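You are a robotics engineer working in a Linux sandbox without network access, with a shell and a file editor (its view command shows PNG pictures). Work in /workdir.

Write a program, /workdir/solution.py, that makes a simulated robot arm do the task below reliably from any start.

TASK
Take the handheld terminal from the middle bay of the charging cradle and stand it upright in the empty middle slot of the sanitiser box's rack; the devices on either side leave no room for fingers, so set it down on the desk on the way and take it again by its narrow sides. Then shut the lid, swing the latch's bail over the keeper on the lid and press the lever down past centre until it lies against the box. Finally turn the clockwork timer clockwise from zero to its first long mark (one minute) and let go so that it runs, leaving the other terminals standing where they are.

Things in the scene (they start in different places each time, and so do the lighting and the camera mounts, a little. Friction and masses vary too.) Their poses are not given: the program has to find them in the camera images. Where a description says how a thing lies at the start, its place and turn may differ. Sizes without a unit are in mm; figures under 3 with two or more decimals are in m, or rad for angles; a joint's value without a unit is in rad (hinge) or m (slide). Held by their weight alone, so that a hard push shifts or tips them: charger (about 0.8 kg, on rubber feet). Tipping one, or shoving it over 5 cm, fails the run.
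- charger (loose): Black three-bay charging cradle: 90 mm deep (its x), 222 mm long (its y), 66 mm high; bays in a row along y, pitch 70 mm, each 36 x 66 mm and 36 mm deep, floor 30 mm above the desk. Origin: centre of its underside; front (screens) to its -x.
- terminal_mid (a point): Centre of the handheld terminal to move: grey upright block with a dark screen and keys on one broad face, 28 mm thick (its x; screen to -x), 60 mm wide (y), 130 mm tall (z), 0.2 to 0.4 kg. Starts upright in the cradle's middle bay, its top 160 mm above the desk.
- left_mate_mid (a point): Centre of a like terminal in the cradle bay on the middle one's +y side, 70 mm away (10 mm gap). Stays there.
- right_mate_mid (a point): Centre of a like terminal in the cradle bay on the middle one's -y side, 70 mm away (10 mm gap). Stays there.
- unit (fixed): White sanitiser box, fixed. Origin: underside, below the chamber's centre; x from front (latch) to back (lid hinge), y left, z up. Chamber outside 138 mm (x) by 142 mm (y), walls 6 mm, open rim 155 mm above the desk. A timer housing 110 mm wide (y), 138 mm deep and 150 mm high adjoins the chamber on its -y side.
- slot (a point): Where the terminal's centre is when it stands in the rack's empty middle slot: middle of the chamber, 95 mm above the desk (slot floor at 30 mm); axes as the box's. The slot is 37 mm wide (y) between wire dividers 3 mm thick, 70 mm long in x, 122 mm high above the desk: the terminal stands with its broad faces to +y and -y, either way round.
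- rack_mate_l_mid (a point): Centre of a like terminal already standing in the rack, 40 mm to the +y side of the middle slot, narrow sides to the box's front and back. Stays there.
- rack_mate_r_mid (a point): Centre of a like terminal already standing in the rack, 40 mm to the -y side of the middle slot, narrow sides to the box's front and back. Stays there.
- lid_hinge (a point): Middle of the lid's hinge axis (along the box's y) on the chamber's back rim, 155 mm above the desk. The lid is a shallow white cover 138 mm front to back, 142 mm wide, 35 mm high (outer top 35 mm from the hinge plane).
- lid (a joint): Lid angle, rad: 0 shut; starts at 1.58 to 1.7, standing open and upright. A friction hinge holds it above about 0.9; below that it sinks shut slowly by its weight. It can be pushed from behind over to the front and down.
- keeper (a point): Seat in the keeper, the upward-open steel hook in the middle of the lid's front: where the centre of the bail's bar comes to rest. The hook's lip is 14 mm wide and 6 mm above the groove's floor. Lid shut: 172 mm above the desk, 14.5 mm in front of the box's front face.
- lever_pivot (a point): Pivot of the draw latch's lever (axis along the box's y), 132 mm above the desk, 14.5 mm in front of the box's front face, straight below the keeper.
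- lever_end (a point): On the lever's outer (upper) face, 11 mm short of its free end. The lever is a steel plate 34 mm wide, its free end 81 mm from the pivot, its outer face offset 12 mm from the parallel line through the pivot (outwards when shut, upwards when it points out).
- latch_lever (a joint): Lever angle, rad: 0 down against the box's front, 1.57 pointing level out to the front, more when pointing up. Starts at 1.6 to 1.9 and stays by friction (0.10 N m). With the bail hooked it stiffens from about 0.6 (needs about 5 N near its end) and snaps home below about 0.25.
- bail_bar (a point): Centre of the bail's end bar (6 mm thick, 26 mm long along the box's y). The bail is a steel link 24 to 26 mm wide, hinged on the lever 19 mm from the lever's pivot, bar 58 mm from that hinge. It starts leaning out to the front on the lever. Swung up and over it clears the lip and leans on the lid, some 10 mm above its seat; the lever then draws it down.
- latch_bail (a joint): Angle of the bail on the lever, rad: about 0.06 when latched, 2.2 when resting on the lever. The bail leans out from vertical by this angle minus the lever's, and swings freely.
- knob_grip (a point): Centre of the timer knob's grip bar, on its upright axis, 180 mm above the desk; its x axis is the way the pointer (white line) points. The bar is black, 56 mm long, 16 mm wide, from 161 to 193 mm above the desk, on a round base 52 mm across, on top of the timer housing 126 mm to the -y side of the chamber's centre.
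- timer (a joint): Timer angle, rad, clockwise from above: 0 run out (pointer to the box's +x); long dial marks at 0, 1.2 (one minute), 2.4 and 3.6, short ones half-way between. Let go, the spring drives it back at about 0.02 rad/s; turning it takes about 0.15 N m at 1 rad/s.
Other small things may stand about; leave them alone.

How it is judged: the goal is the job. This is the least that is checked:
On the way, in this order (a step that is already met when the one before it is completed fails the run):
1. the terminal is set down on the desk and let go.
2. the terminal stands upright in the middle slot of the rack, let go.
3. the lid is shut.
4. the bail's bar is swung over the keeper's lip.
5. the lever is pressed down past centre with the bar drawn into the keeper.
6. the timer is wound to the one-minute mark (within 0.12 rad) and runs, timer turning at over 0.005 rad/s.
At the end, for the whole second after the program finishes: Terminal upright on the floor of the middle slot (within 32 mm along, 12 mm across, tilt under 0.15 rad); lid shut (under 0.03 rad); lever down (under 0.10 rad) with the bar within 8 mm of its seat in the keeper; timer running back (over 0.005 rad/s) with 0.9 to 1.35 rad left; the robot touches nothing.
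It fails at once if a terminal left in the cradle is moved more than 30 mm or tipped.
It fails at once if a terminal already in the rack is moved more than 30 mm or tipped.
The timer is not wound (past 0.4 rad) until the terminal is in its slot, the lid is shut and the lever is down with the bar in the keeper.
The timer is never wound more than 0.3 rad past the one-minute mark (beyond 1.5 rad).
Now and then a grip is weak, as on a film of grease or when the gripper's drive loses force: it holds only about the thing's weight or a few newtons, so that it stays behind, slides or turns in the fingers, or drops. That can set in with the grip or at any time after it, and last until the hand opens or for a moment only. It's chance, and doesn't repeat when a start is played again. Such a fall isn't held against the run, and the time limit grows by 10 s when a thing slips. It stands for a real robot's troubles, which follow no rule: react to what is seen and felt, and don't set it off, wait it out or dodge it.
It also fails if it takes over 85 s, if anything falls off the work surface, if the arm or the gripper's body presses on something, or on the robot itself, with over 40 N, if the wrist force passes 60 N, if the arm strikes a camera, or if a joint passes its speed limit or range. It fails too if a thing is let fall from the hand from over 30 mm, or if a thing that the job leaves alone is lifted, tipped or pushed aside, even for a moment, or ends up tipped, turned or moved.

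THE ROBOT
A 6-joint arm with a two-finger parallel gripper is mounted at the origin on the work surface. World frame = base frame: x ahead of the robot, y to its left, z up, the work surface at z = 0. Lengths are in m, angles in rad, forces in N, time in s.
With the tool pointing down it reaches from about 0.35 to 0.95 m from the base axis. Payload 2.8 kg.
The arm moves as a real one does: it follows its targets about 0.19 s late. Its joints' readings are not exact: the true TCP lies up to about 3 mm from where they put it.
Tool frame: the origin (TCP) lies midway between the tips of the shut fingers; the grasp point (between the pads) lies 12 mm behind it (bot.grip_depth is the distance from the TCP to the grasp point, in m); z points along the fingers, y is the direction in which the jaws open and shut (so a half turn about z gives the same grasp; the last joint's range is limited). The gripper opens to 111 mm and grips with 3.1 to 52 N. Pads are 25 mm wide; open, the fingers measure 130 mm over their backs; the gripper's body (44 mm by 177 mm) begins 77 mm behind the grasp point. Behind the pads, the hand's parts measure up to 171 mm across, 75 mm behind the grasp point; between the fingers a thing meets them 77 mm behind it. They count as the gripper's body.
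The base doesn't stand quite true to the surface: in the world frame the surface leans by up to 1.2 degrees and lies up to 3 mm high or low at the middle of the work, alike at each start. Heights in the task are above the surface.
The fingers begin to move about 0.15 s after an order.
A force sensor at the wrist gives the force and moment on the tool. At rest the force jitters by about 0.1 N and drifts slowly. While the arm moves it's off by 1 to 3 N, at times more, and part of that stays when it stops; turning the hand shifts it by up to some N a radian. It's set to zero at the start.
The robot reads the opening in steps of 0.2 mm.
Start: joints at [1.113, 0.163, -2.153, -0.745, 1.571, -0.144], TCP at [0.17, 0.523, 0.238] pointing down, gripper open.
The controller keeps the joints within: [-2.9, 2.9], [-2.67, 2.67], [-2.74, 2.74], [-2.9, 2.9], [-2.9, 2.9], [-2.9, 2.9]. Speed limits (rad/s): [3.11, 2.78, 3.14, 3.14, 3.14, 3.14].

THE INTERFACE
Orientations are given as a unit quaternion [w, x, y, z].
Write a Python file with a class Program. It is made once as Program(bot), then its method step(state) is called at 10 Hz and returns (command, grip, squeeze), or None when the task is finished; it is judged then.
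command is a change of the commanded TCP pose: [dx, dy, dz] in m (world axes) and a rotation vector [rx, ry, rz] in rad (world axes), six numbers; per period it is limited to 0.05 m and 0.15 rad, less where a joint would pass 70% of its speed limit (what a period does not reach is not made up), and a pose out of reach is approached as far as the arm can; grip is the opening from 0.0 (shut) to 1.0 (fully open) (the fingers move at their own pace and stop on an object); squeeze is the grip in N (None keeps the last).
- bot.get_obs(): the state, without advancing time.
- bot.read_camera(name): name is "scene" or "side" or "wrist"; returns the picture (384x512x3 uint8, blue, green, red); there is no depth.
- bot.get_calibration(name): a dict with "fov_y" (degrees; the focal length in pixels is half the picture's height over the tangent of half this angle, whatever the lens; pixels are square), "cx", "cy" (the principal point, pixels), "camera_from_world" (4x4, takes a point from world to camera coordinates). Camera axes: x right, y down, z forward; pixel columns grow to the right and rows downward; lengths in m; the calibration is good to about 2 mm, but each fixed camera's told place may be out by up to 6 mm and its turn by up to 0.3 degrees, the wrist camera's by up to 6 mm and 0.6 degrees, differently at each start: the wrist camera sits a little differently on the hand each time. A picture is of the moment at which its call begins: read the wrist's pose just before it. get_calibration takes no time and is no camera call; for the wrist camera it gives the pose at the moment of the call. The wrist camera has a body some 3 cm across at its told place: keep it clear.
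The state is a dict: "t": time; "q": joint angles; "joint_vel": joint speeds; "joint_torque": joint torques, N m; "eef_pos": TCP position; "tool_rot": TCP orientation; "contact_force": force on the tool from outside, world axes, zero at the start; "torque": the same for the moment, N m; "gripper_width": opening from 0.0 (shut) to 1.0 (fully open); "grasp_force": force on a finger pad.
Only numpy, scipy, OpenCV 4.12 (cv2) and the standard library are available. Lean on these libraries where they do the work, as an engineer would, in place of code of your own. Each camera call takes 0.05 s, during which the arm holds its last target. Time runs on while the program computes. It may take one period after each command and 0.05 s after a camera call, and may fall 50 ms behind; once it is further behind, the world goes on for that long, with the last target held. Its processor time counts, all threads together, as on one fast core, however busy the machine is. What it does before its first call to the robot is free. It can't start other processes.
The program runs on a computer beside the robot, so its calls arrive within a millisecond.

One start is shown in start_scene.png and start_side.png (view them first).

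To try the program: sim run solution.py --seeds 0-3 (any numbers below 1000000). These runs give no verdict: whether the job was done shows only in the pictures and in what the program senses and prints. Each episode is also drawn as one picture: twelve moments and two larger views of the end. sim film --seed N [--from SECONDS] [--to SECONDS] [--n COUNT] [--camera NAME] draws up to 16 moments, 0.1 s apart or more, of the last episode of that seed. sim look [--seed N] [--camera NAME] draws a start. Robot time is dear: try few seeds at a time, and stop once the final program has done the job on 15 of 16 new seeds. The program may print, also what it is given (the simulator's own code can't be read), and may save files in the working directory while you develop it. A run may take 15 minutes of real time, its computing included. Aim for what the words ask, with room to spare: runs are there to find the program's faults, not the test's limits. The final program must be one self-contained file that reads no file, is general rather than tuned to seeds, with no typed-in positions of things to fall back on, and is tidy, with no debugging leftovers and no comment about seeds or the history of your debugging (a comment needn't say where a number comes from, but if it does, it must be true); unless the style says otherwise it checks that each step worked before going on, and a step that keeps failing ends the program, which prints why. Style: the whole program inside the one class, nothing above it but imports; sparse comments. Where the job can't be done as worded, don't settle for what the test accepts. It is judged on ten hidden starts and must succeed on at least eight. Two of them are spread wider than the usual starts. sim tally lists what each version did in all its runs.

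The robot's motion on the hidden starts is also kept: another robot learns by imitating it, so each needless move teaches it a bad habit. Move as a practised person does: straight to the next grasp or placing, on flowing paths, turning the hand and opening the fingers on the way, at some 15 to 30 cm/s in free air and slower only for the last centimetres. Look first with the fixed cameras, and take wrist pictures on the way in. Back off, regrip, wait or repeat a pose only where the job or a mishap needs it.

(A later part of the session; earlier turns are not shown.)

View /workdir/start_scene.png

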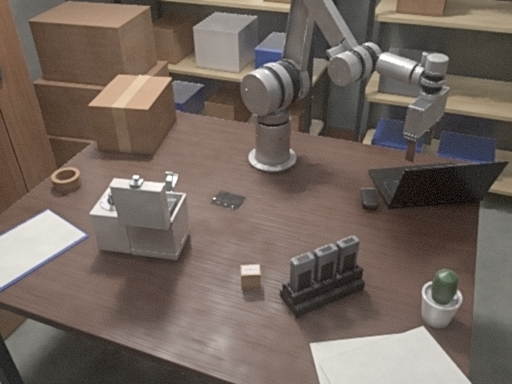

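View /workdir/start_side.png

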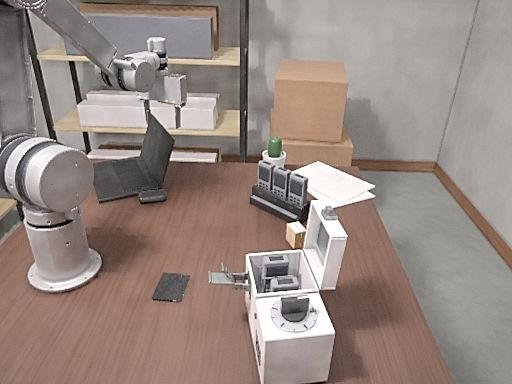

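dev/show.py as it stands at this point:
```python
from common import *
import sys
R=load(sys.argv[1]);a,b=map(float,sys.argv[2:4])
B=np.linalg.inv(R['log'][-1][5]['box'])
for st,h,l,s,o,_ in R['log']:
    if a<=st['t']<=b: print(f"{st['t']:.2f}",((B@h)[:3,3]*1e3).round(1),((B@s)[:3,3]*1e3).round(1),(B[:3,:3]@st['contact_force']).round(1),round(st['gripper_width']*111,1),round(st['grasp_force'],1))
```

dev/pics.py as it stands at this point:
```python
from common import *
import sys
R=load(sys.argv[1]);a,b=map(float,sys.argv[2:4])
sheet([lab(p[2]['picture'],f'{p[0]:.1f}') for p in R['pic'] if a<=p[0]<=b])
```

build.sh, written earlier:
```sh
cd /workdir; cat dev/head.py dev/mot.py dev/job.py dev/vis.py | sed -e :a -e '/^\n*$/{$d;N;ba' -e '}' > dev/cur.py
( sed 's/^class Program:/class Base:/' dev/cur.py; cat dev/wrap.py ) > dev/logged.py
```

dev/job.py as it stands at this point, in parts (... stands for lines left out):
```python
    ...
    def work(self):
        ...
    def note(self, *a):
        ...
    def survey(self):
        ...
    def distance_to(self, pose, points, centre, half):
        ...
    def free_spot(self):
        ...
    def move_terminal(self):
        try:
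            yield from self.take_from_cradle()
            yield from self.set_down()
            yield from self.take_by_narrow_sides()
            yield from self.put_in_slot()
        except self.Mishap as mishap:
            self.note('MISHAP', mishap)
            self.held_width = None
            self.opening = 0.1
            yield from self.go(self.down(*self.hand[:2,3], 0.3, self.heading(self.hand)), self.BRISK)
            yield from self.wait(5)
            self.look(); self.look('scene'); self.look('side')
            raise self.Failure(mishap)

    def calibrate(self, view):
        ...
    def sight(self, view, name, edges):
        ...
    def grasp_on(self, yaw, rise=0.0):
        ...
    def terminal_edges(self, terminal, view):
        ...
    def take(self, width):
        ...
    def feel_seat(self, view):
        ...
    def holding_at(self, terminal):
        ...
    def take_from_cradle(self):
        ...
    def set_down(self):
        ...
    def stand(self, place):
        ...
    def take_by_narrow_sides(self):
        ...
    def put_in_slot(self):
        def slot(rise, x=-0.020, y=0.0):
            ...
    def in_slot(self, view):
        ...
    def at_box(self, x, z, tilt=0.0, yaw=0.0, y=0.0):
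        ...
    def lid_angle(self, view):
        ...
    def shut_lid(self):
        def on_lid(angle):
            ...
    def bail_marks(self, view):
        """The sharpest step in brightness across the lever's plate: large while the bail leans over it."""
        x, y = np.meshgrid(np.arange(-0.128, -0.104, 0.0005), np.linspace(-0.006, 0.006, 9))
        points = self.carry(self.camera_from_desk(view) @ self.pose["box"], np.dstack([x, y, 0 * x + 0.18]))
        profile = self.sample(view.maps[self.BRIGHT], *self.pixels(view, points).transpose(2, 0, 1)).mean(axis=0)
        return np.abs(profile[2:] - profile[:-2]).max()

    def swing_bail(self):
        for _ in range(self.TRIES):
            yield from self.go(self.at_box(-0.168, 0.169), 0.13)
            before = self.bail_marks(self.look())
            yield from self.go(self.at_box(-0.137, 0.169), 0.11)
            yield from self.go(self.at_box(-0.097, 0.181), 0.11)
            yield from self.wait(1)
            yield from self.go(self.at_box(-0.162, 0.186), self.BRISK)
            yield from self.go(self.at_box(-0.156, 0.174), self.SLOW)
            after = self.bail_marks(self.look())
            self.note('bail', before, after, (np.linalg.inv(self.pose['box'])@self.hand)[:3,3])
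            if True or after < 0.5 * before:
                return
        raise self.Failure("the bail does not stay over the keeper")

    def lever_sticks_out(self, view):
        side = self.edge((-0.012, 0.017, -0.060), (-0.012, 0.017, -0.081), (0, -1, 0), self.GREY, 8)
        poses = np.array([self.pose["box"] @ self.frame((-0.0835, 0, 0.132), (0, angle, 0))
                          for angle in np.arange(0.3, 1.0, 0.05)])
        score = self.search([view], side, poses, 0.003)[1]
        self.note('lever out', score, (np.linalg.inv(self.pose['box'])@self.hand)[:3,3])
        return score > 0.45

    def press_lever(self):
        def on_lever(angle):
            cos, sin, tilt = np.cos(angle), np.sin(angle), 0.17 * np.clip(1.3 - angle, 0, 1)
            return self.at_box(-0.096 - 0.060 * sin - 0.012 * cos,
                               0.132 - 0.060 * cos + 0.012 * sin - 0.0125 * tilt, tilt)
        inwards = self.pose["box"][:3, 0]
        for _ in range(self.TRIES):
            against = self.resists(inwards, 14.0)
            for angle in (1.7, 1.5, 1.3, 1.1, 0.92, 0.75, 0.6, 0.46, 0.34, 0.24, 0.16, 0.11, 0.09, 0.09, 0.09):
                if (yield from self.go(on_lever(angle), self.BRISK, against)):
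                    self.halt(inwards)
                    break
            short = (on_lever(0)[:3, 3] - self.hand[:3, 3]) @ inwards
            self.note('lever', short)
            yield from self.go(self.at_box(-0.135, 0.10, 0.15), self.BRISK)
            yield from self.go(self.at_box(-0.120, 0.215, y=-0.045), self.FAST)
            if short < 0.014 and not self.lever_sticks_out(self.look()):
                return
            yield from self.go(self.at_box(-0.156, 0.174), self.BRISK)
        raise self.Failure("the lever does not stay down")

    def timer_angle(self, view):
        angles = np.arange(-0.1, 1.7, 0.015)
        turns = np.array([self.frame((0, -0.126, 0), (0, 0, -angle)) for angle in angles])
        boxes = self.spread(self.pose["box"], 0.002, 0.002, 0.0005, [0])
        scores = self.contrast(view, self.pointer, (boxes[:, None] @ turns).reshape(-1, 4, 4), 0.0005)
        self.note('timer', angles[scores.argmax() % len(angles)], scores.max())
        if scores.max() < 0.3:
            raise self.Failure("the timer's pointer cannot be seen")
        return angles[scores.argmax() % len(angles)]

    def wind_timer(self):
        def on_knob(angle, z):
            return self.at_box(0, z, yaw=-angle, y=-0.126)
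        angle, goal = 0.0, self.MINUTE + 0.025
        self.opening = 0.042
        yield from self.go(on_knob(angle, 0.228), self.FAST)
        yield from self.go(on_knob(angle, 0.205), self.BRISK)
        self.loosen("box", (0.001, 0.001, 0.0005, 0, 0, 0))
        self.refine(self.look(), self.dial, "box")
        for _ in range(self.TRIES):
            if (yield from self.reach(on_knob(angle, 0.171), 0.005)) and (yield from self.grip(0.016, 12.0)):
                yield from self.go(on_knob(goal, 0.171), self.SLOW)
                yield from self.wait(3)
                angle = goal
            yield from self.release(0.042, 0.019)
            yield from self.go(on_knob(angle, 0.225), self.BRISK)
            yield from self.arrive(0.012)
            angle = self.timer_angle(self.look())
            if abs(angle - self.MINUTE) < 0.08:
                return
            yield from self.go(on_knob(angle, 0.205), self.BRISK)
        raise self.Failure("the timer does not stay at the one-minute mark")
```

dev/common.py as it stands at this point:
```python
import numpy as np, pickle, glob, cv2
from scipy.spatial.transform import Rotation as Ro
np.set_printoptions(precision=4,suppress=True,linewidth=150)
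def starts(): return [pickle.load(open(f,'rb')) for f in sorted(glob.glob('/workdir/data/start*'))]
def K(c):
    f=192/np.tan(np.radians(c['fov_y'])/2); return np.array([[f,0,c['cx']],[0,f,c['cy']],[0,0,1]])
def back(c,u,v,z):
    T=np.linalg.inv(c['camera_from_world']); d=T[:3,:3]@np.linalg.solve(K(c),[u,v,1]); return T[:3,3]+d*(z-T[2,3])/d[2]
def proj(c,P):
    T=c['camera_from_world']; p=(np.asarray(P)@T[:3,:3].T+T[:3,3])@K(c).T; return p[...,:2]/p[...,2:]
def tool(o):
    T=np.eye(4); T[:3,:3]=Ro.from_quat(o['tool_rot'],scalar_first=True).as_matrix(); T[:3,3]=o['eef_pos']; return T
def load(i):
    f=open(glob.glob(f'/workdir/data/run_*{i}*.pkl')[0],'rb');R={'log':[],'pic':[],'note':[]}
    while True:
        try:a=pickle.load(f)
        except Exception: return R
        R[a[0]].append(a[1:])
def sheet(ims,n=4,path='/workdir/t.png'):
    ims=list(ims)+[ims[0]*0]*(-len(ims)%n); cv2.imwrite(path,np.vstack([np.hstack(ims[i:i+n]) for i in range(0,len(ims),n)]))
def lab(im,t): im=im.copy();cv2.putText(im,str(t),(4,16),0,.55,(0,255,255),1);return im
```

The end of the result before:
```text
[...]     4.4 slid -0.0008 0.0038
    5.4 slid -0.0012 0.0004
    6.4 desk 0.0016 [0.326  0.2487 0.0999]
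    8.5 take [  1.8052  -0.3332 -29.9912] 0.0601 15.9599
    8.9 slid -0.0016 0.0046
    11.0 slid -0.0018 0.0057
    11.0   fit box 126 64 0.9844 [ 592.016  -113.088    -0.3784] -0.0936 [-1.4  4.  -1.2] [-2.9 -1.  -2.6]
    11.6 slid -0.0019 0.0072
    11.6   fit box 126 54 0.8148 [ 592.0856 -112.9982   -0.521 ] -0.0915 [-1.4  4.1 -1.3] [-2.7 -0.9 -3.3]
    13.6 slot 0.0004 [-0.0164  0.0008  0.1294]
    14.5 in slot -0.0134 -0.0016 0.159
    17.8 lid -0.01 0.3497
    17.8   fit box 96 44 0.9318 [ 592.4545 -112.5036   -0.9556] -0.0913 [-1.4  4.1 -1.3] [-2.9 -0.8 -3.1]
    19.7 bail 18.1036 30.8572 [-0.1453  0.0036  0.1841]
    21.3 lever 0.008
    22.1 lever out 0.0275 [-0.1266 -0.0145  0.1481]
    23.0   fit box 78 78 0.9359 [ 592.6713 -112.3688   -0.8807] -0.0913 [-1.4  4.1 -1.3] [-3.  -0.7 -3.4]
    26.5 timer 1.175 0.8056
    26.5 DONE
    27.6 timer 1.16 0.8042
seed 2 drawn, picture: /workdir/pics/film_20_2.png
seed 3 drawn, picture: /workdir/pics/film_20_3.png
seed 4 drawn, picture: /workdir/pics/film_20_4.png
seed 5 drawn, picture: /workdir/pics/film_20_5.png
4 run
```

```bash
cd /workdir/dev; python3 -c "
from common import *
o=[]
for i in ('418.945','418.944','419.064','418.985'):
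    R=load(i);P=[p for p in R['pic'] if p[0]>17];P=P[:4]+P[-1:];o+=[lab(p[2]['picture'][:,60:452],f'{i} {p[0]:.1f}') for p in P]
sheet(o,5)"; python3 show.py 418.944 6.3 7; python3 show.py 418.944 13.3 14
```

View /workdir/t.png

```text
6.37 [-147.8  326.7  117.4] [-150.   324.9   99.9] [-0.3  0.8 -2.9] 27.9 16.0
6.47 [-148.1  326.4  111. ] [-150.   324.9   98.5] [ 0.3 -0.6 -2.5] 27.9 16.0
6.57 [-149.2  325.8  104.8] [-150.   324.9   97. ] [-0.1  0.4 -2.2] 27.9 16.0
6.67 [-149.8  325.6  100.9] [-150.   324.9   95.6] [ 0.3  0.5 -2.5] 27.9 16.0
6.77 [-148.8  325.6  100. ] [-150.   324.9  100. ] [-2.7 -0.6 11.1] 27.9 16.0
6.87 [-147.7  325.7   99.8] [-150.   324.9  100. ] [-7.2 -3.1 24.4] 27.9 16.0
6.97 [-147.8  325.6   99.7] [-150.   324.9  100. ] [0.6 0.1 0.3] 30.7 0.0
13.32 [-19.   -1.9 142.6] [-16.9   0.5 129.6] [-1.9 -1.4 -1.5] 60.1 15.9
13.42 [-18.6  -2.1 135.2] [-16.9   0.5 128.1] [-1.3 -0.7 -2.2] 60.1 15.9
13.52 [-18.1  -1.7 131.5] [-16.9   0.5 126.7] [-0.9 -0.8 -3.1] 60.1 15.9
13.62 [-17.3  -0.9 130.4] [-16.9   0.5 125.2] [-0.9 -0.9 -3. ] 60.1 15.9
13.72 [-16.7  -0.2 129.6] [-16.9   0.5 123.8] [-1.1 -0.6 -2.4] 60.1 15.9
13.82 [-15.8  -0.6 129.1] [-16.9   0.5 129.1] [-3.3 -1.1 11.7] 60.1 16.0
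13.92 [-15.1  -0.7 128.7] [-16.9   0.5 129.1] [-2.5  1.2 17.8] 60.1 16.1
```

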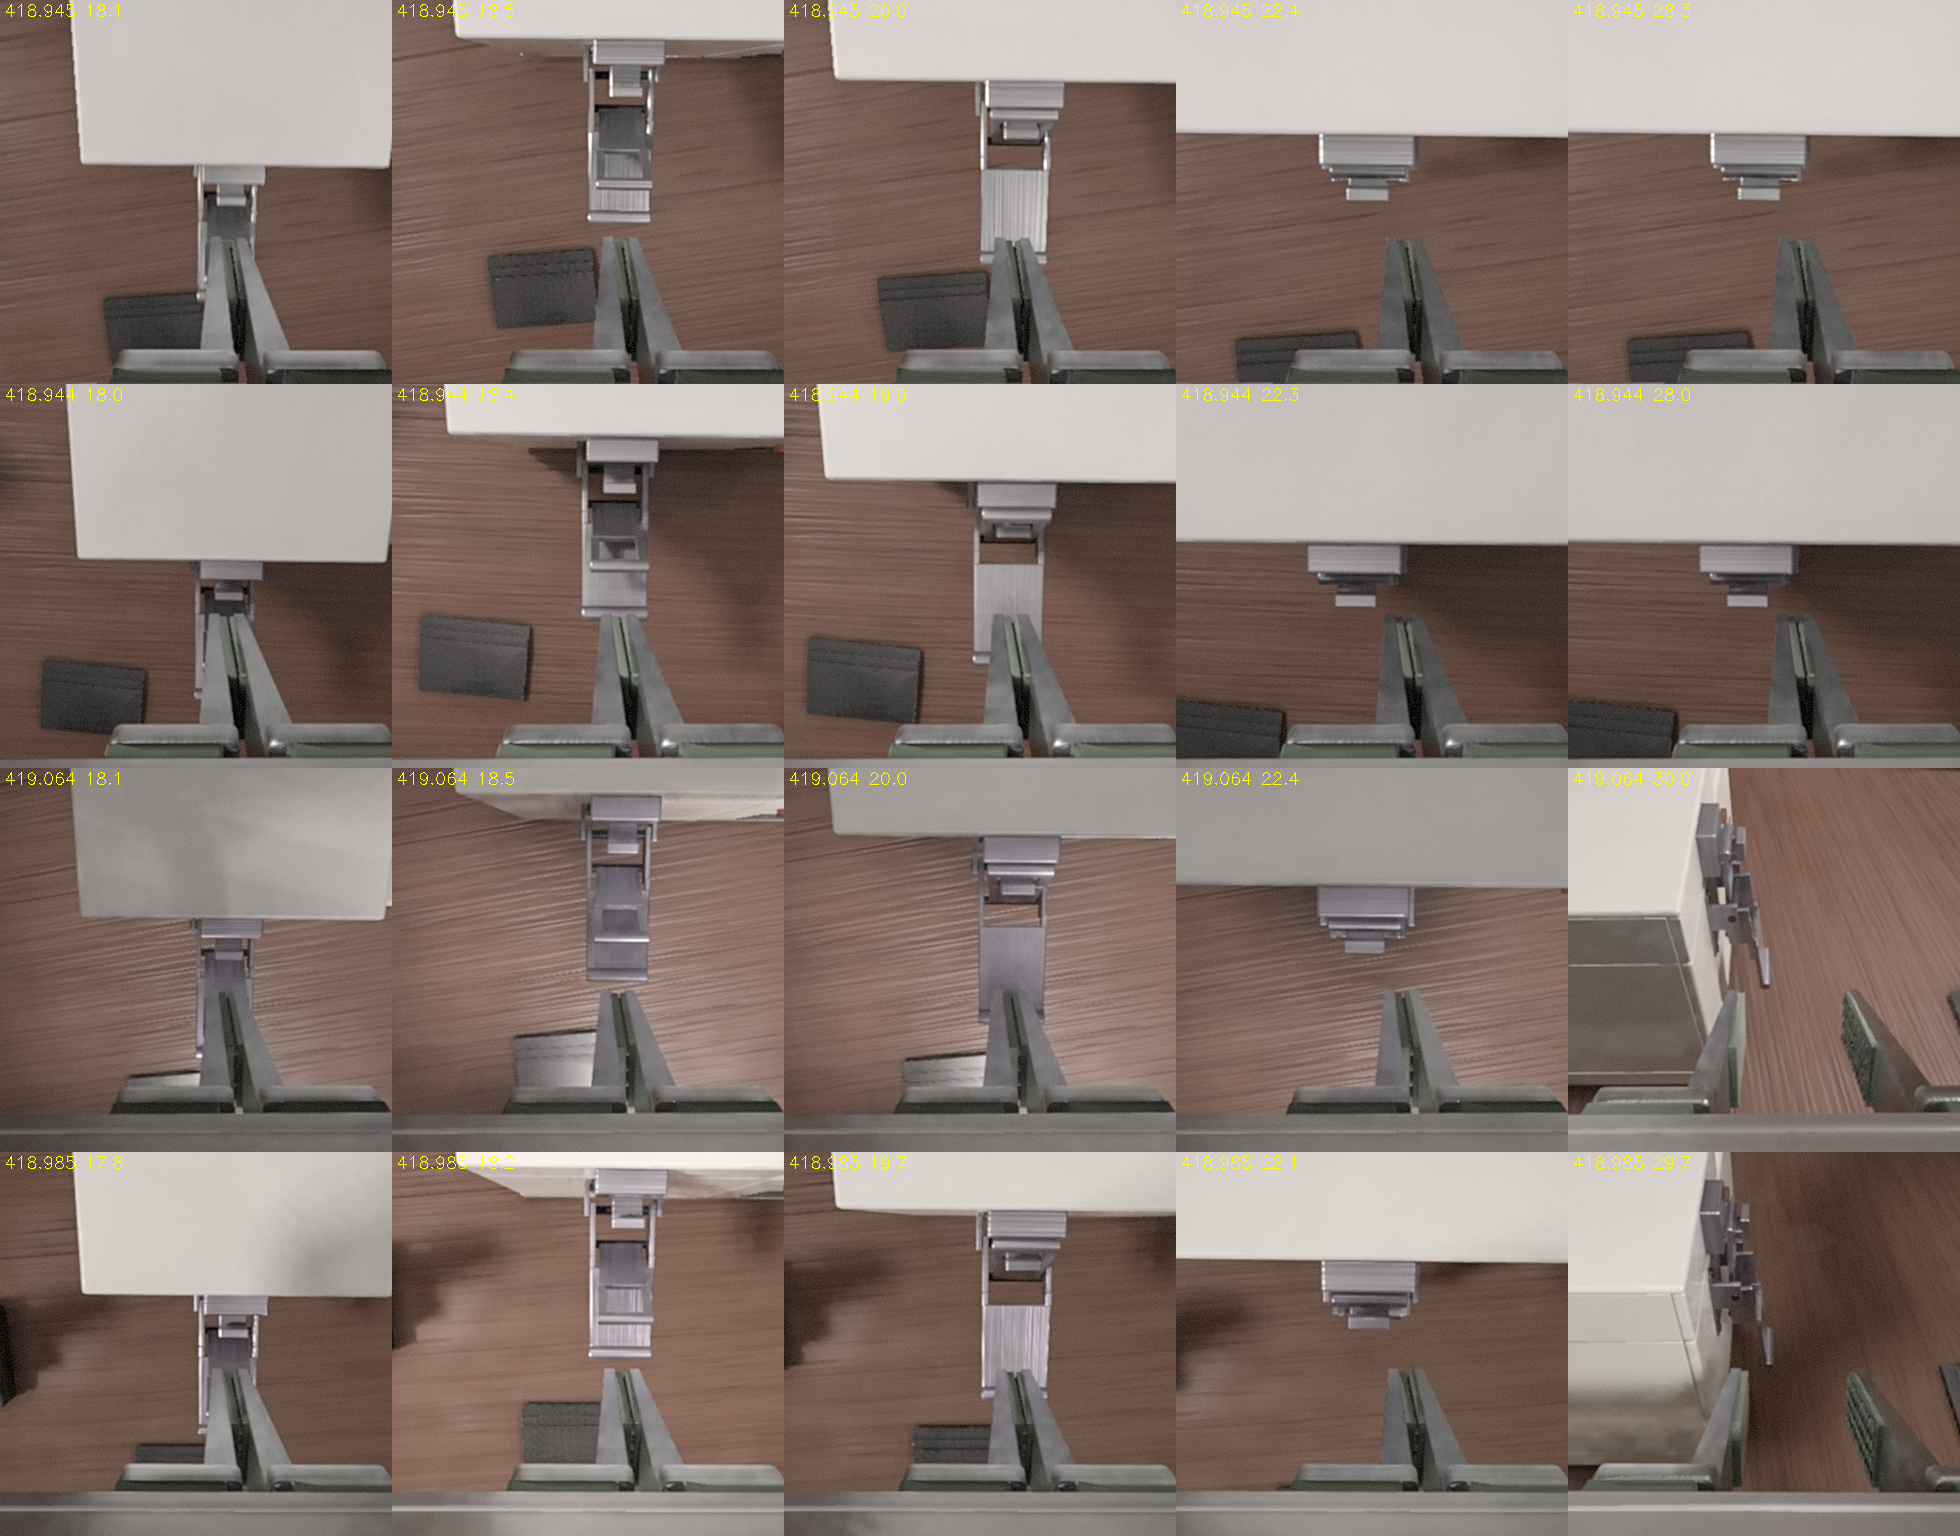

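```bash
cd /workdir/dev; cat >> common.py <<'E'
from types import SimpleNamespace as NS
def mk(d):
    v=NS(**d);b,g,r=cv2.split(cv2.GaussianBlur(v.picture.astype(np.float32),(0,0),.7));v.maps=[60*np.log(.4*b+.6*g+15),150*(g-r)/(r+20),g-r];return v
def prog():
    g={};exec(open('/workdir/dev/cur.py').read(),g);P=g['Program'];p=P.__new__(P);p.desk=p.frame((0,0,p.DESK_HEIGHT),p.DESK_LEAN);p.build_models();p.covariance=np.eye(18)*1e-6;p.note=lambda *a:print(*a);return p
E
cat > lev.py <<'E'
from common import *
import sys
p=prog();o=[]
for i in sys.argv[1:]:
    q=load(i)['pic'][-1];v=mk(q[2]);p.pose=q[3];im=cv2.resize(v.picture,None,fx=4,fy=4,interpolation=cv2.INTER_CUBIC)
    for a,c in ((0,(0,255,0)),(.1,(0,0,255))):
        T=p.camera_from_desk(v)@p.pose['box']@p.frame((-.0835,0,.132),(0,a,0))
        u=p.pixels(v,p.carry(T,[(-.012,.017,-.02),(-.012,.017,-.081),(-.012,-.017,-.081)]));cv2.polylines(im,[np.int32(u*4+1.5)],False,c,1)
    for P in ([(-.0835,.013,.172),(-.0835,-.013,.172)],):
        u=p.pixels(v,p.carry(p.camera_from_desk(v)@p.pose['box'],P));cv2.polylines(im,[np.int32(u*4+1.5)],False,(255,0,0),1)
    o.append(lab(im[0:1000,700:1180],i))
sheet(o,min(4,len(o)))
E
python3 lev.py 419.064 418.985; sed -i 's/np.arange(-0.128, -0.104, 0.0005)/np.arange(-0.127, -0.111, 0.0005)/' job.py; sh build.sh;  python3 -c "
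from common import *
p=prog()
for i in ('18365','418.945','418.944','419.064','418.985'):
    P=[q for q in load(i)['pic'] if q[0]>17][1:3];o=[]
    for q in P: p.pose=q[3];o.append(p.bail_marks(mk(q[2])))
    print(o)"
```

View /workdir/t.png

```text
[np.float32(12.919434), np.float32(1.0257263)]
[np.float32(14.570862), np.float32(0.34280396)]
[np.float32(12.999664), np.float32(4.5363464)]
[np.float32(16.060211), np.float32(1.2472534)]
[np.float32(18.103638), np.float32(0.60614014)]
```

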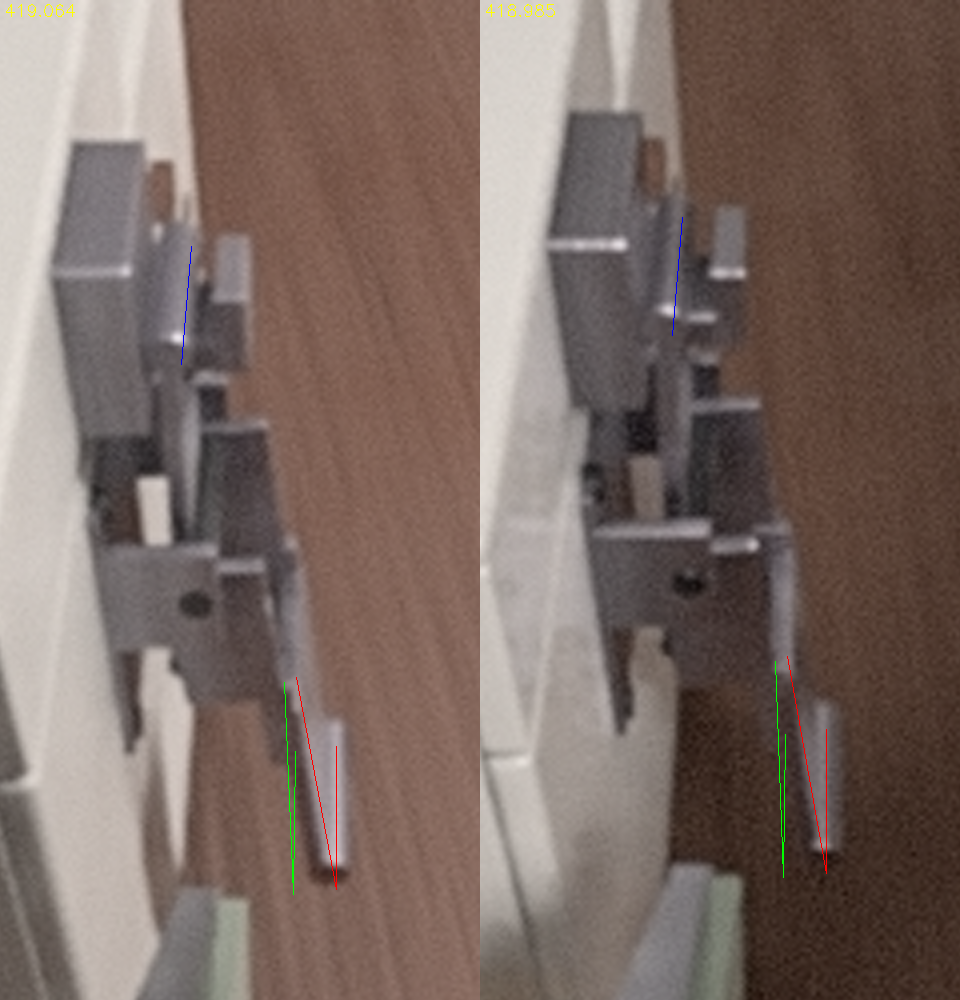

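```bash
cd /workdir; python3 - <<'E'
j=open('dev/job.py').read()
a=j.index('    def lever_sticks_out'); b=j.index('    def timer_angle')
j=j[:a]+'''    def press_lever(self):
        def on_lever(angle):
            cos, sin, tilt = np.cos(angle), np.sin(angle), 0.17 * np.clip(1.3 - angle, 0, 1)
            return self.at_box(-0.096 - 0.060 * sin - 0.012 * cos,
                               0.132 - 0.060 * cos + 0.012 * sin - 0.0125 * tilt, tilt)
        inwards = self.pose["box"][:3, 0]
        for _ in range(self.TRIES):
            jammed, home = self.resists(inwards, 16.0), self.resists(inwards, 6.0)
            for angle in (1.7, 1.5, 1.3, 1.1, 0.92, 0.75, 0.58, 0.42, 0.28, 0.17, 0.10, 0.07):
                if (yield from self.go(on_lever(angle), self.BRISK, jammed)):
                    break
            else:
                yield from self.arrive(0.007, jammed)
                yield from self.go(on_lever(-0.10), 0.009, home)
            self.halt(inwards)
            short = (on_lever(0)[:3, 3] - self.hand[:3, 3]) @ inwards
            self.note('lever', short)
            yield from self.go(self.at_box(-0.137, 0.09, 0.15), self.BRISK)
            if short < 0.004:
                return
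            yield from self.go(self.at_box(-0.190, 0.174), self.BRISK)
        raise self.Failure("the lever does not go down against the box")

'''+j[b:]
j=j.replace("if True or after < 0.5 * before:","if after < max(0.6 * before, 5):").replace("self.MINUTE + 0.025","self.MINUTE + 0.045")
j=j.replace('''        self.opening = 0.042
        yield from self.go(on_knob(angle, 0.228)''','''        yield from self.go(self.at_box(-0.120, 0.212, y=-0.045), self.FAST)
        self.opening = 0.042
        yield from self.go(on_knob(angle, 0.228)''')
open('dev/job.py','w').write(j)
w=open('dev/wrap.py').read()
w=w.replace("        return r\n",'''        if r is not None and FAULT and s.takes==FAULT[0] and s.held_width and s.t>s.t_take+FAULT[1] and s.faulted<FAULT[2]:
            s.faulted+=1; return r[0],(s.held_width+.004)/.111,r[2]
        return r
    takes=0;faulted=0;t_take=0
    def take(s,*a):
        yield from super().take(*a); s.takes+=1; s.t_take=s.t
''')
open('dev/wrap.py','w').write(w)
E
cat >> dev/build.sh <<'E'
echo "FAULT=${1:-None}" >> dev/logged.py
E
sh dev/build.sh; sim run dev/logged.py --seeds 6 | cut -c1-130| grep -v "seat\|fit\|slid";  sh dev/build.sh "(2,0.5,2)"; sim run dev/logged.py --seeds 7 | cut -c1-160| grep -v "seat\|fit\|slid"
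```

```text
seed 6: ran (31.86 s, 0.16 s of it while the program computed)
  peaks (forces smoothed over 0.04 s; joint_speed as a share of its limit): {'wrist_N': 26.72, 'joint_speed': 0.56}
  printed:
    id 18559.236
    0.0 survey [ 0.584 -0.158] -0.03 0.2992 [0.64  0.286] 0.3 0.2562
    0.0 spot [0.61 0.05 0.  ]
    4.2 take [ -0.3054  -0.3519 -30.9146] 0.0281 15.937
    7.2 desk -0.0011 [0.6106 0.0506 0.0981]
    9.3 take [  2.0093  -2.1298 -33.7845] 0.0599 15.9907
    13.9 slot -0.0018 [-0.0158  0.002   0.1261]
    14.8 in slot -0.0129 -0.0008 0.1578
    18.0 lid -0.02 0.3221
    19.9 bail 19.6375 1.2506 [-0.1449  0.0033  0.1842]
    22.2 lever -0.0
    27.3 timer 1.205 0.8186
    27.3 DONE
    28.4 timer 1.175 0.8159
seed 6 drawn, picture: /workdir/pics/film_21_6.png
1 run
seed 7: ran (11.84 s, 0.19 s of it while the program computed)
  peaks (forces smoothed over 0.04 s; joint_speed as a share of its limit): {'wrist_N': 20.28, 'joint_speed': 0.42}
  printed:
    id 18582.358
    0.0 survey [ 0.58  -0.098] -0.09 0.3235 [0.416 0.374] 0.51 0.3563
    0.0 spot [0.48  0.085 0.   ]
    3.4 take [ -0.2048  -0.5286 -30.6761] 0.0281 15.8773
    6.5 desk -0.0007 [0.4815 0.0853 0.0986]
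    8.6 take [  1.6417  -2.0714 -31.5994] 0.0599 15.9916
    9.7 MISHAP the terminal slipped out of the fingers
    Stopped at 10.4 s: the terminal slipped out of the fingers
seed 7 drawn, picture: /workdir/pics/film_22_7.png
1 run
```

```bash
cd /workdir/dev; python3 show.py 18559 21.2 22.7; python3 lev.py 18559; cp ../t.png ../t2.png; python3 pics.py 18582 8.7 12; sim film --seed 7 --from 9 --to 11.5 --n 12 --camera side
```

View /workdir/t2.png

View /workdir/t.png

```text
21.26 [-129.1   -0.4   73.9] [-112.6   -0.1   71.1] [-2.   2.9  0. ] 0.4 0.8
21.36 [-122.8   -1.8   72. ] [-112.1   -0.1   70.9] [-1.3  0.4 -0.9] 0.4 0.7
21.46 [-117.1   -1.7   72.4] [-111.8   -0.1   70.9] [-0.2  0.5  0.4] 0.4 0.4
21.56 [-113.7   -1.1   73. ] [-111.2   -0.1   70.8] [-0.9 -1.1 -0.4] 0.4 0.4
21.66 [-112.2   -0.6   72.9] [-110.3   -0.1   70.6] [-0.9 -0.9  0.1] 0.4 0.4
21.76 [-111.2   -0.3   72.7] [-109.5   -0.1   70.5] [-1.  -1.2  0.6] 0.4 0.4
21.86 [-110.3   -0.3   72.6] [-108.6   -0.1   70.3] [-1.1 -0.5 -0.5] 0.4 0.6
21.96 [-109.2   -0.2   72.7] [-107.8   -0.1   70.2] [-1.7  0.4 -1.5] 0.4 0.7
22.06 [-108.3   -0.1   72.4] [-106.9   -0.1   70. ] [-1.2 -0.6  0.8] 0.4 0.5
22.16 [-107.9   -0.1   72. ] [-111.1   -0.1   72.1] [-14.   -1.1  12.6] 0.4 6.7
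22.26 [-107.7   -0.    71.9] [-117.5   -0.    76.6] [-19.6  -1.2  19.6] 0.4 9.6
22.36 [-108.     0.1   71.5] [-127.2   -0.    83.3] [-9.7 -3.4  8.2] 0.4 4.4
22.46 [-110.4    1.5   71.8] [-132.5   -3.    96. ] [ 0.3  0.6 -1. ] 0.4 0.0
22.56 [-118.6    3.9   75.9] [-133.5   -9.   114.5] [-0.2  0.3 -0.5] 0.4 0.0
22.66 [-125.6    3.    84.4] [-130.1  -18.   138.9] [-1.8  1.4 -1.5] 0.4 0.0
picture: /workdir/dev/pics/part_0_7.png
```

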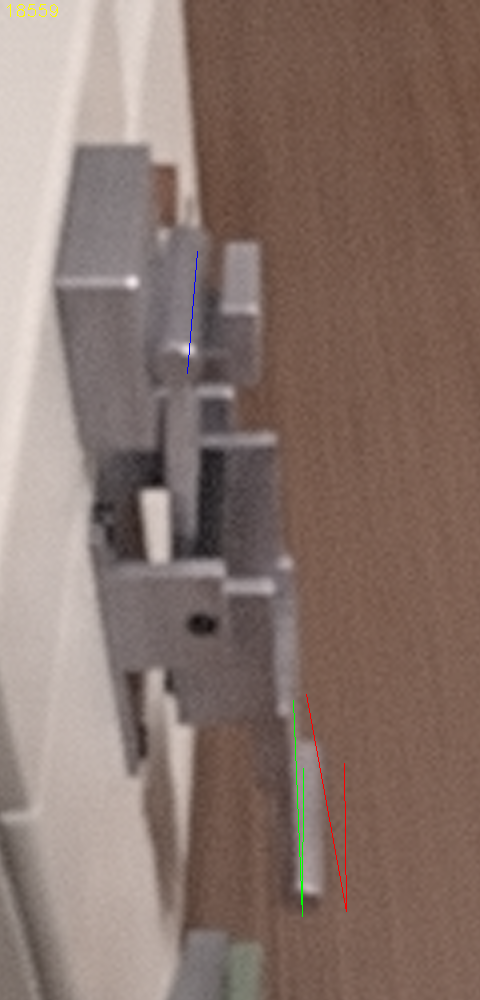

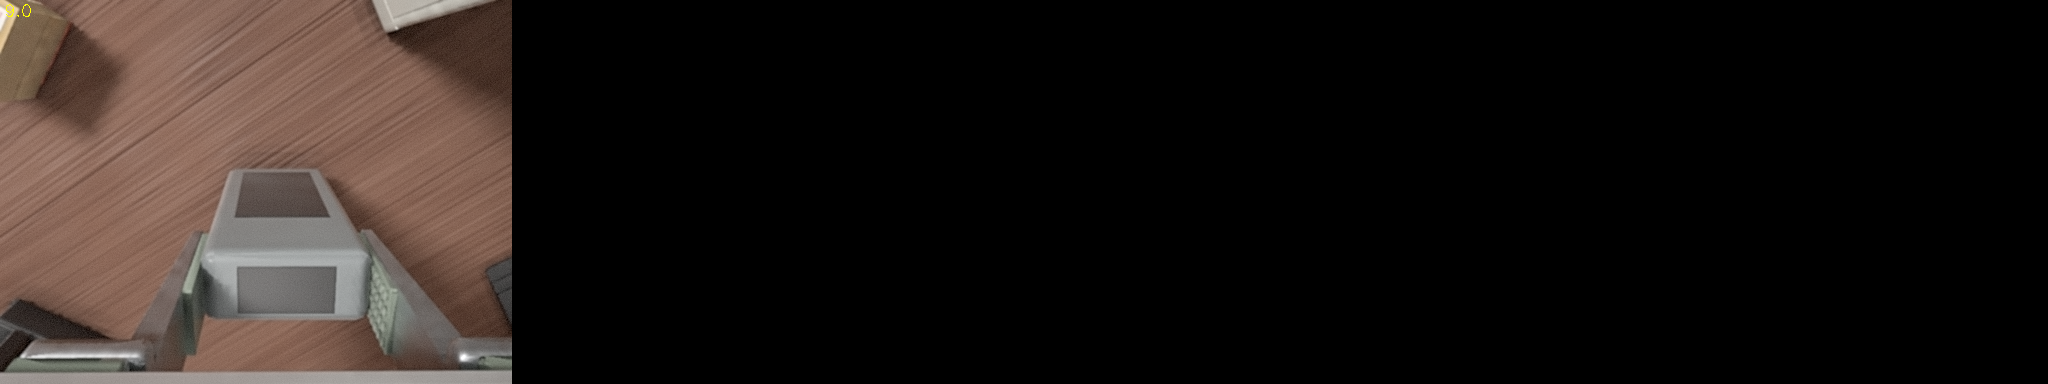

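```bash
cd /workdir/dev; python3 - <<'E'
s=open('common.py').read()
s=s.replace("try:a=pickle.load(f)","try:a=U(f).load()").replace("def load(i):","class U(pickle.Unpickler):\n    def find_class(s,m,n): return Exception if 'Mishap' in n else super().find_class(m,n)\ndef load(i):")
open('common.py','w').write(s)
E
python3 pics.py 18582 8.7 12;  python3 show.py 18582 8.7 10
```

View /workdir/t.png

```text
8.74 [-115.   172.8   98.4] [-113.7  174.1  112.8] [ 0.3 -0.2 -2.6] 59.9 16.0
8.84 [-115.2  172.7   98.3] [-113.7  174.1  127.8] [ 0.3 -0.6 -2.9] 59.9 16.0
8.94 [-116.2  172.6  102.7] [-113.7  174.1  142.8] [-0.7 -0.5 -3.1] 59.9 16.0
9.04 [-115.5  172.7  114.4] [-112.7  172.8  161.2] [ 0.2 -0.1 -2.8] 59.9 16.0
9.19 [-113.6  172.9  136.3] [-110.6  170.2  182.9] [ 1.2  0.4 -2.8] 59.9 16.0
9.29 [-114.1  172.9  147.9] [-107.5  166.3  208. ] [ 0.1 -0.6 -4.2] 59.9 16.0
9.39 [-113.3  173.   164.4] [-104.3  162.4  233.1] [-0.7  0.7 -1.3] 62.1 0.0
9.49 [-110.6  172.   187. ] [-101.2  158.5  258.2] [-1.1 -0.8 -0. ] 63.7 0.0
9.59 [-107.   168.8  212.3] [-95.6 151.5 275.7] [-1.4  1.6 -1.1] 61.2 0.0
9.69 [-103.4  164.8  237.7] [-93.6 149.7 287.2] [-0.1  0.8 -0.3] 50.6 0.0
9.79 [-99.1 159.7 260.5] [-95.4 153.1 292.7] [-0.2  0.8  0.1] 38.5 0.0
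9.89 [-96.  155.6 276.8] [-100.8  160.9  297.6] [ 1.2 -0.5  0.2] 34.9 0.0
9.99 [-95.7 154.8 286.5] [-103.4  164.8  300. ] [0.8 0.2 0.1] 45.8 0.0
```

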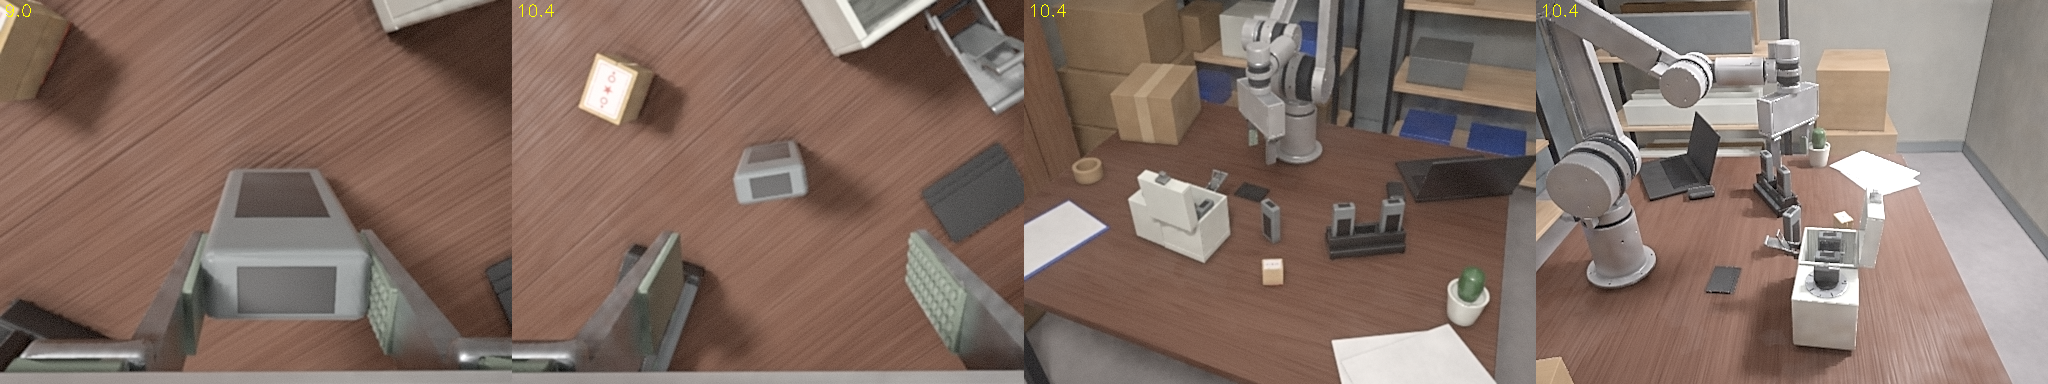

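```bash
cd /workdir; sed -i "s/self.note('MISHAP', mishap)/self.note('MISHAP', str(mishap))/" dev/job.py; sh dev/build.sh "(1,1.4,2)"; sim run dev/logged.py --seeds 7-8 | grep "seed\|id\|Stop"|grep -v slid; sh dev/build.sh "(2,1.3,2)"; sim run dev/logged.py --seeds 7 | grep "seed\|id\|Stop"|grep -v slid; cd dev; python3 -c "
from common import *
import os
o=[]
for f in sorted(glob.glob('../data/run_*'),key=os.path.getmtime)[-3:]:
    o+=[lab(p[2]['picture'],f[-13:]) for p in load(f[-13:-4])['pic'][-3:]]
sheet(o,3)"
```

View /workdir/t.png

```text
seed 7: ran (8.45 s, 0.2 s of it while the program computed)
    id 18629.677
    Stopped at 7.0 s: the terminal slipped out of the fingers
seed 8: stopped at 6.19 s: the force at the wrist passed 60 N (6.19 s, 0.19 s of it while the program computed)
    id 18629.694
seed 7 drawn, picture: /workdir/pics/film_24_7.png
seed 8 drawn, picture: /workdir/pics/film_24_8.png
seed 7: ran (12.76 s, 0.21 s of it while the program computed)
    id 18637.481
    Stopped at 11.3 s: the terminal slipped out of the fingers
seed 7 drawn, picture: /workdir/pics/film_25_7.png
```

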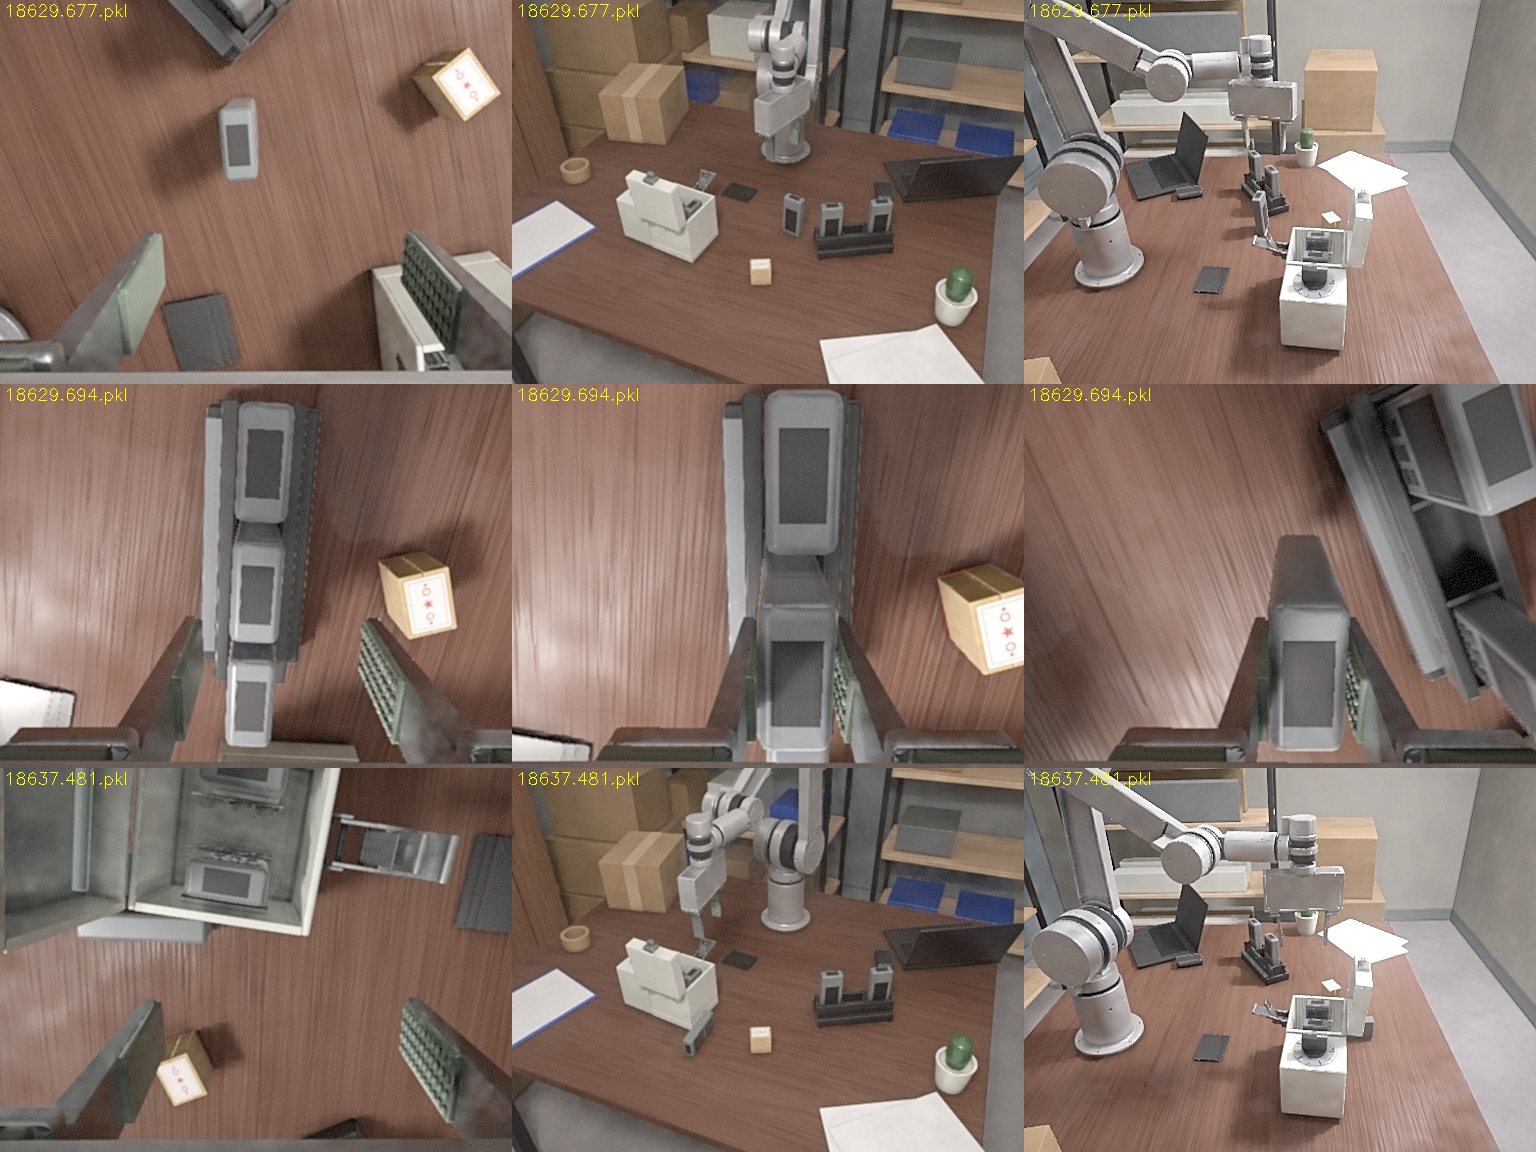

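```bash
cd /workdir/dev; python3 show.py 18629.694 4 7;  python3 show.py 18629.677 4.5 5.8; python3 -c "
from common import *
for n in load('18629.694')['note']: print(n)" | cut -c1-150 | tail -5
```

```text
4.04 [-49.6 286.4 129.6] [-50.2 285.9 128.2] [ 1.9  1.  -0.5] 28.3 2.0
4.14 [-49.7 286.3 129.5] [-50.2 285.9 132.7] [ 0.6  0.3 -0.6] 28.1 15.8
4.24 [-49.7 286.4 129.4] [-50.2 285.9 141.8] [-0.2 -0.   4.8] 28.1 15.8
4.34 [-49.8 286.4 129.5] [-50.2 285.9 155.4] [ 1.7  0.7 -0.6] 28.1 15.8
4.44 [-53.4 286.  130.6] [-50.2 285.9 169. ] [ 1.6 -0.4 -3.7] 28.1 15.8
4.54 [-54.7 285.8 140.1] [-50.2 285.9 182.6] [ 1.4  1.  -3.1] 27.9 16.0
4.64 [-54.3 285.8 153.6] [-55.9 285.8 191.6] [ 0.7 -0.1 -2.3] 27.9 16.0
4.79 [-53.3 285.9 173.4] [-67.2 285.6 196.2] [ 0.8  0.5 -2.4] 27.9 16.0
4.89 [-56.  285.6 181.4] [-84.2 285.2 196.2] [ 0.8 -0.4 -2.9] 27.9 16.0
4.99 [-58.7 286.3 191.4] [-101.2  284.8  196.2] [ 1.1 -0.3 -1.8] 27.9 16.0
5.09 [-70.4 286.2 195.7] [-116.4  286.6  192.6] [-0.7  0.5 -2. ] 27.9 16.0
5.19 [-87.5 285.8 195.4] [-129.9  290.6  185.6] [-0.  -0.5 -1.6] 27.9 16.0
5.29 [-104.   286.5  193.7] [-141.5  296.7  175.1] [-0.5  0.9 -2.8] 27.9 16.0
5.39 [-117.9  289.1  190.4] [-153.2  302.7  164.5] [-0.7 -1.  -3.7] 27.9 16.0
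5.49 [-130.5  293.7  184.2] [-164.9  308.8  154. ] [-0.5 -0.4 -2.8] 27.9 16.0
5.59 [-141.9  299.7  176.6] [-176.6  314.9  143.5] [-0.3 -0.5 -1.4] 27.9 16.0
5.69 [-153.7  305.9  166. ] [-184.3  319.   134.3] [-0.6  0.5 -3.6] 27.9 16.0
5.84 [-169.8  313.9  150.7] [-188.1  321.1  126.4] [-0.3  1.1 -0.4] 31.4 0.0
5.94 [-176.4  317.8  143.9] [-188.   321.2  119.8] [-0.1  0.1  0.7] 32.1 0.0
6.04 [-181.8  320.7  136.4] [-187.9  321.4  113.3] [-1.5 -0.3 -0.6] 29.4 0.0
6.14 [-180.6  321.3  131.8] [-187.7  321.5  114.3] [ -1.4 -12.3  44.9] 18.8 22.4
4.50 [-227.3  422.3  196.4] [-240.9  383.5  190.1] [-0.9  0.3 -3.7] 27.9 16.0
4.60 [-238.3  412.2  195.7] [-227.1  360.1  183.9] [-2.   1.2 -2.6] 27.9 16.0
4.70 [-240.6  397.8  193.9] [-213.2  336.7  177.7] [-0.6 -0.1 -1.2] 27.9 16.0
4.80 [-233.9  378.5  189.8] [-199.3  313.4  171.5] [-2.1  1.4 -1. ] 27.9 16.0
4.90 [-221.7  356.4  186.2] [-185.4  290.   165.3] [-1.7 -1.1 -2.4] 27.9 16.0
5.00 [-207.7  333.4  181.7] [-171.6  266.6  159.1] [ 0.4  1.1 -0.2] 27.9 16.0
5.10 [-193.8  310.2  175.7] [-157.7  243.2  152.9] [-0.1  1.4  1. ] 30.1 0.0
5.20 [-179.8  286.8  169.3] [-143.8  219.9  146.7] [ 0.5 -0.8 -0.2] 31.8 0.0
5.30 [-165.9  263.4  163.1] [-129.9  196.5  140.5] [-1.  -2.8 -1.1] 29.4 0.0
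5.40 [-152.2  239.9  156.7] [-121.8  182.9  141.4] [ 1.  -0.6 -1.2] 18.8 0.0
5.50 [-141.3  216.1  148.8] [-119.3  179.2  149.3] [0.8 0.4 1.2] 6.6 0.0
5.60 [-133.6  196.5  142.7] [-122.6  185.2  164.4] [ 0.6 -0.5 -3.8] 5.1 0.0
5.70 [-125.3  185.9  145.3] [-125.9  191.3  179.5] [ 1.5 -1.5 -1.6] 15.7 0.0
5.80 [-124.6  183.5  151.3] [-129.2  197.4  194.5] [-1.1 -0.2 -0.8] 27.9 0.0
(4.6417, ['slid', -0.0015, 0.0075])
(5.6917, ['  fit', 'terminal', 48, np.int64(48), 0.8542, array([-1.5177,  0.1411, 98.2041]), 1.5708, array([ 1.9, -2. , -0.5]), array([ 3.2,  2.7, -0.
(5.6917, ['seat', array([ -0.1201,   0.1991, -31.7884]), array([-1.5177,  0.1411, 98.2041])])
(5.6917, ['slid', -0.0012, 0.0108])
(6.1417, ['MISHAP', 'the terminal slipped out of the fingers'])
```

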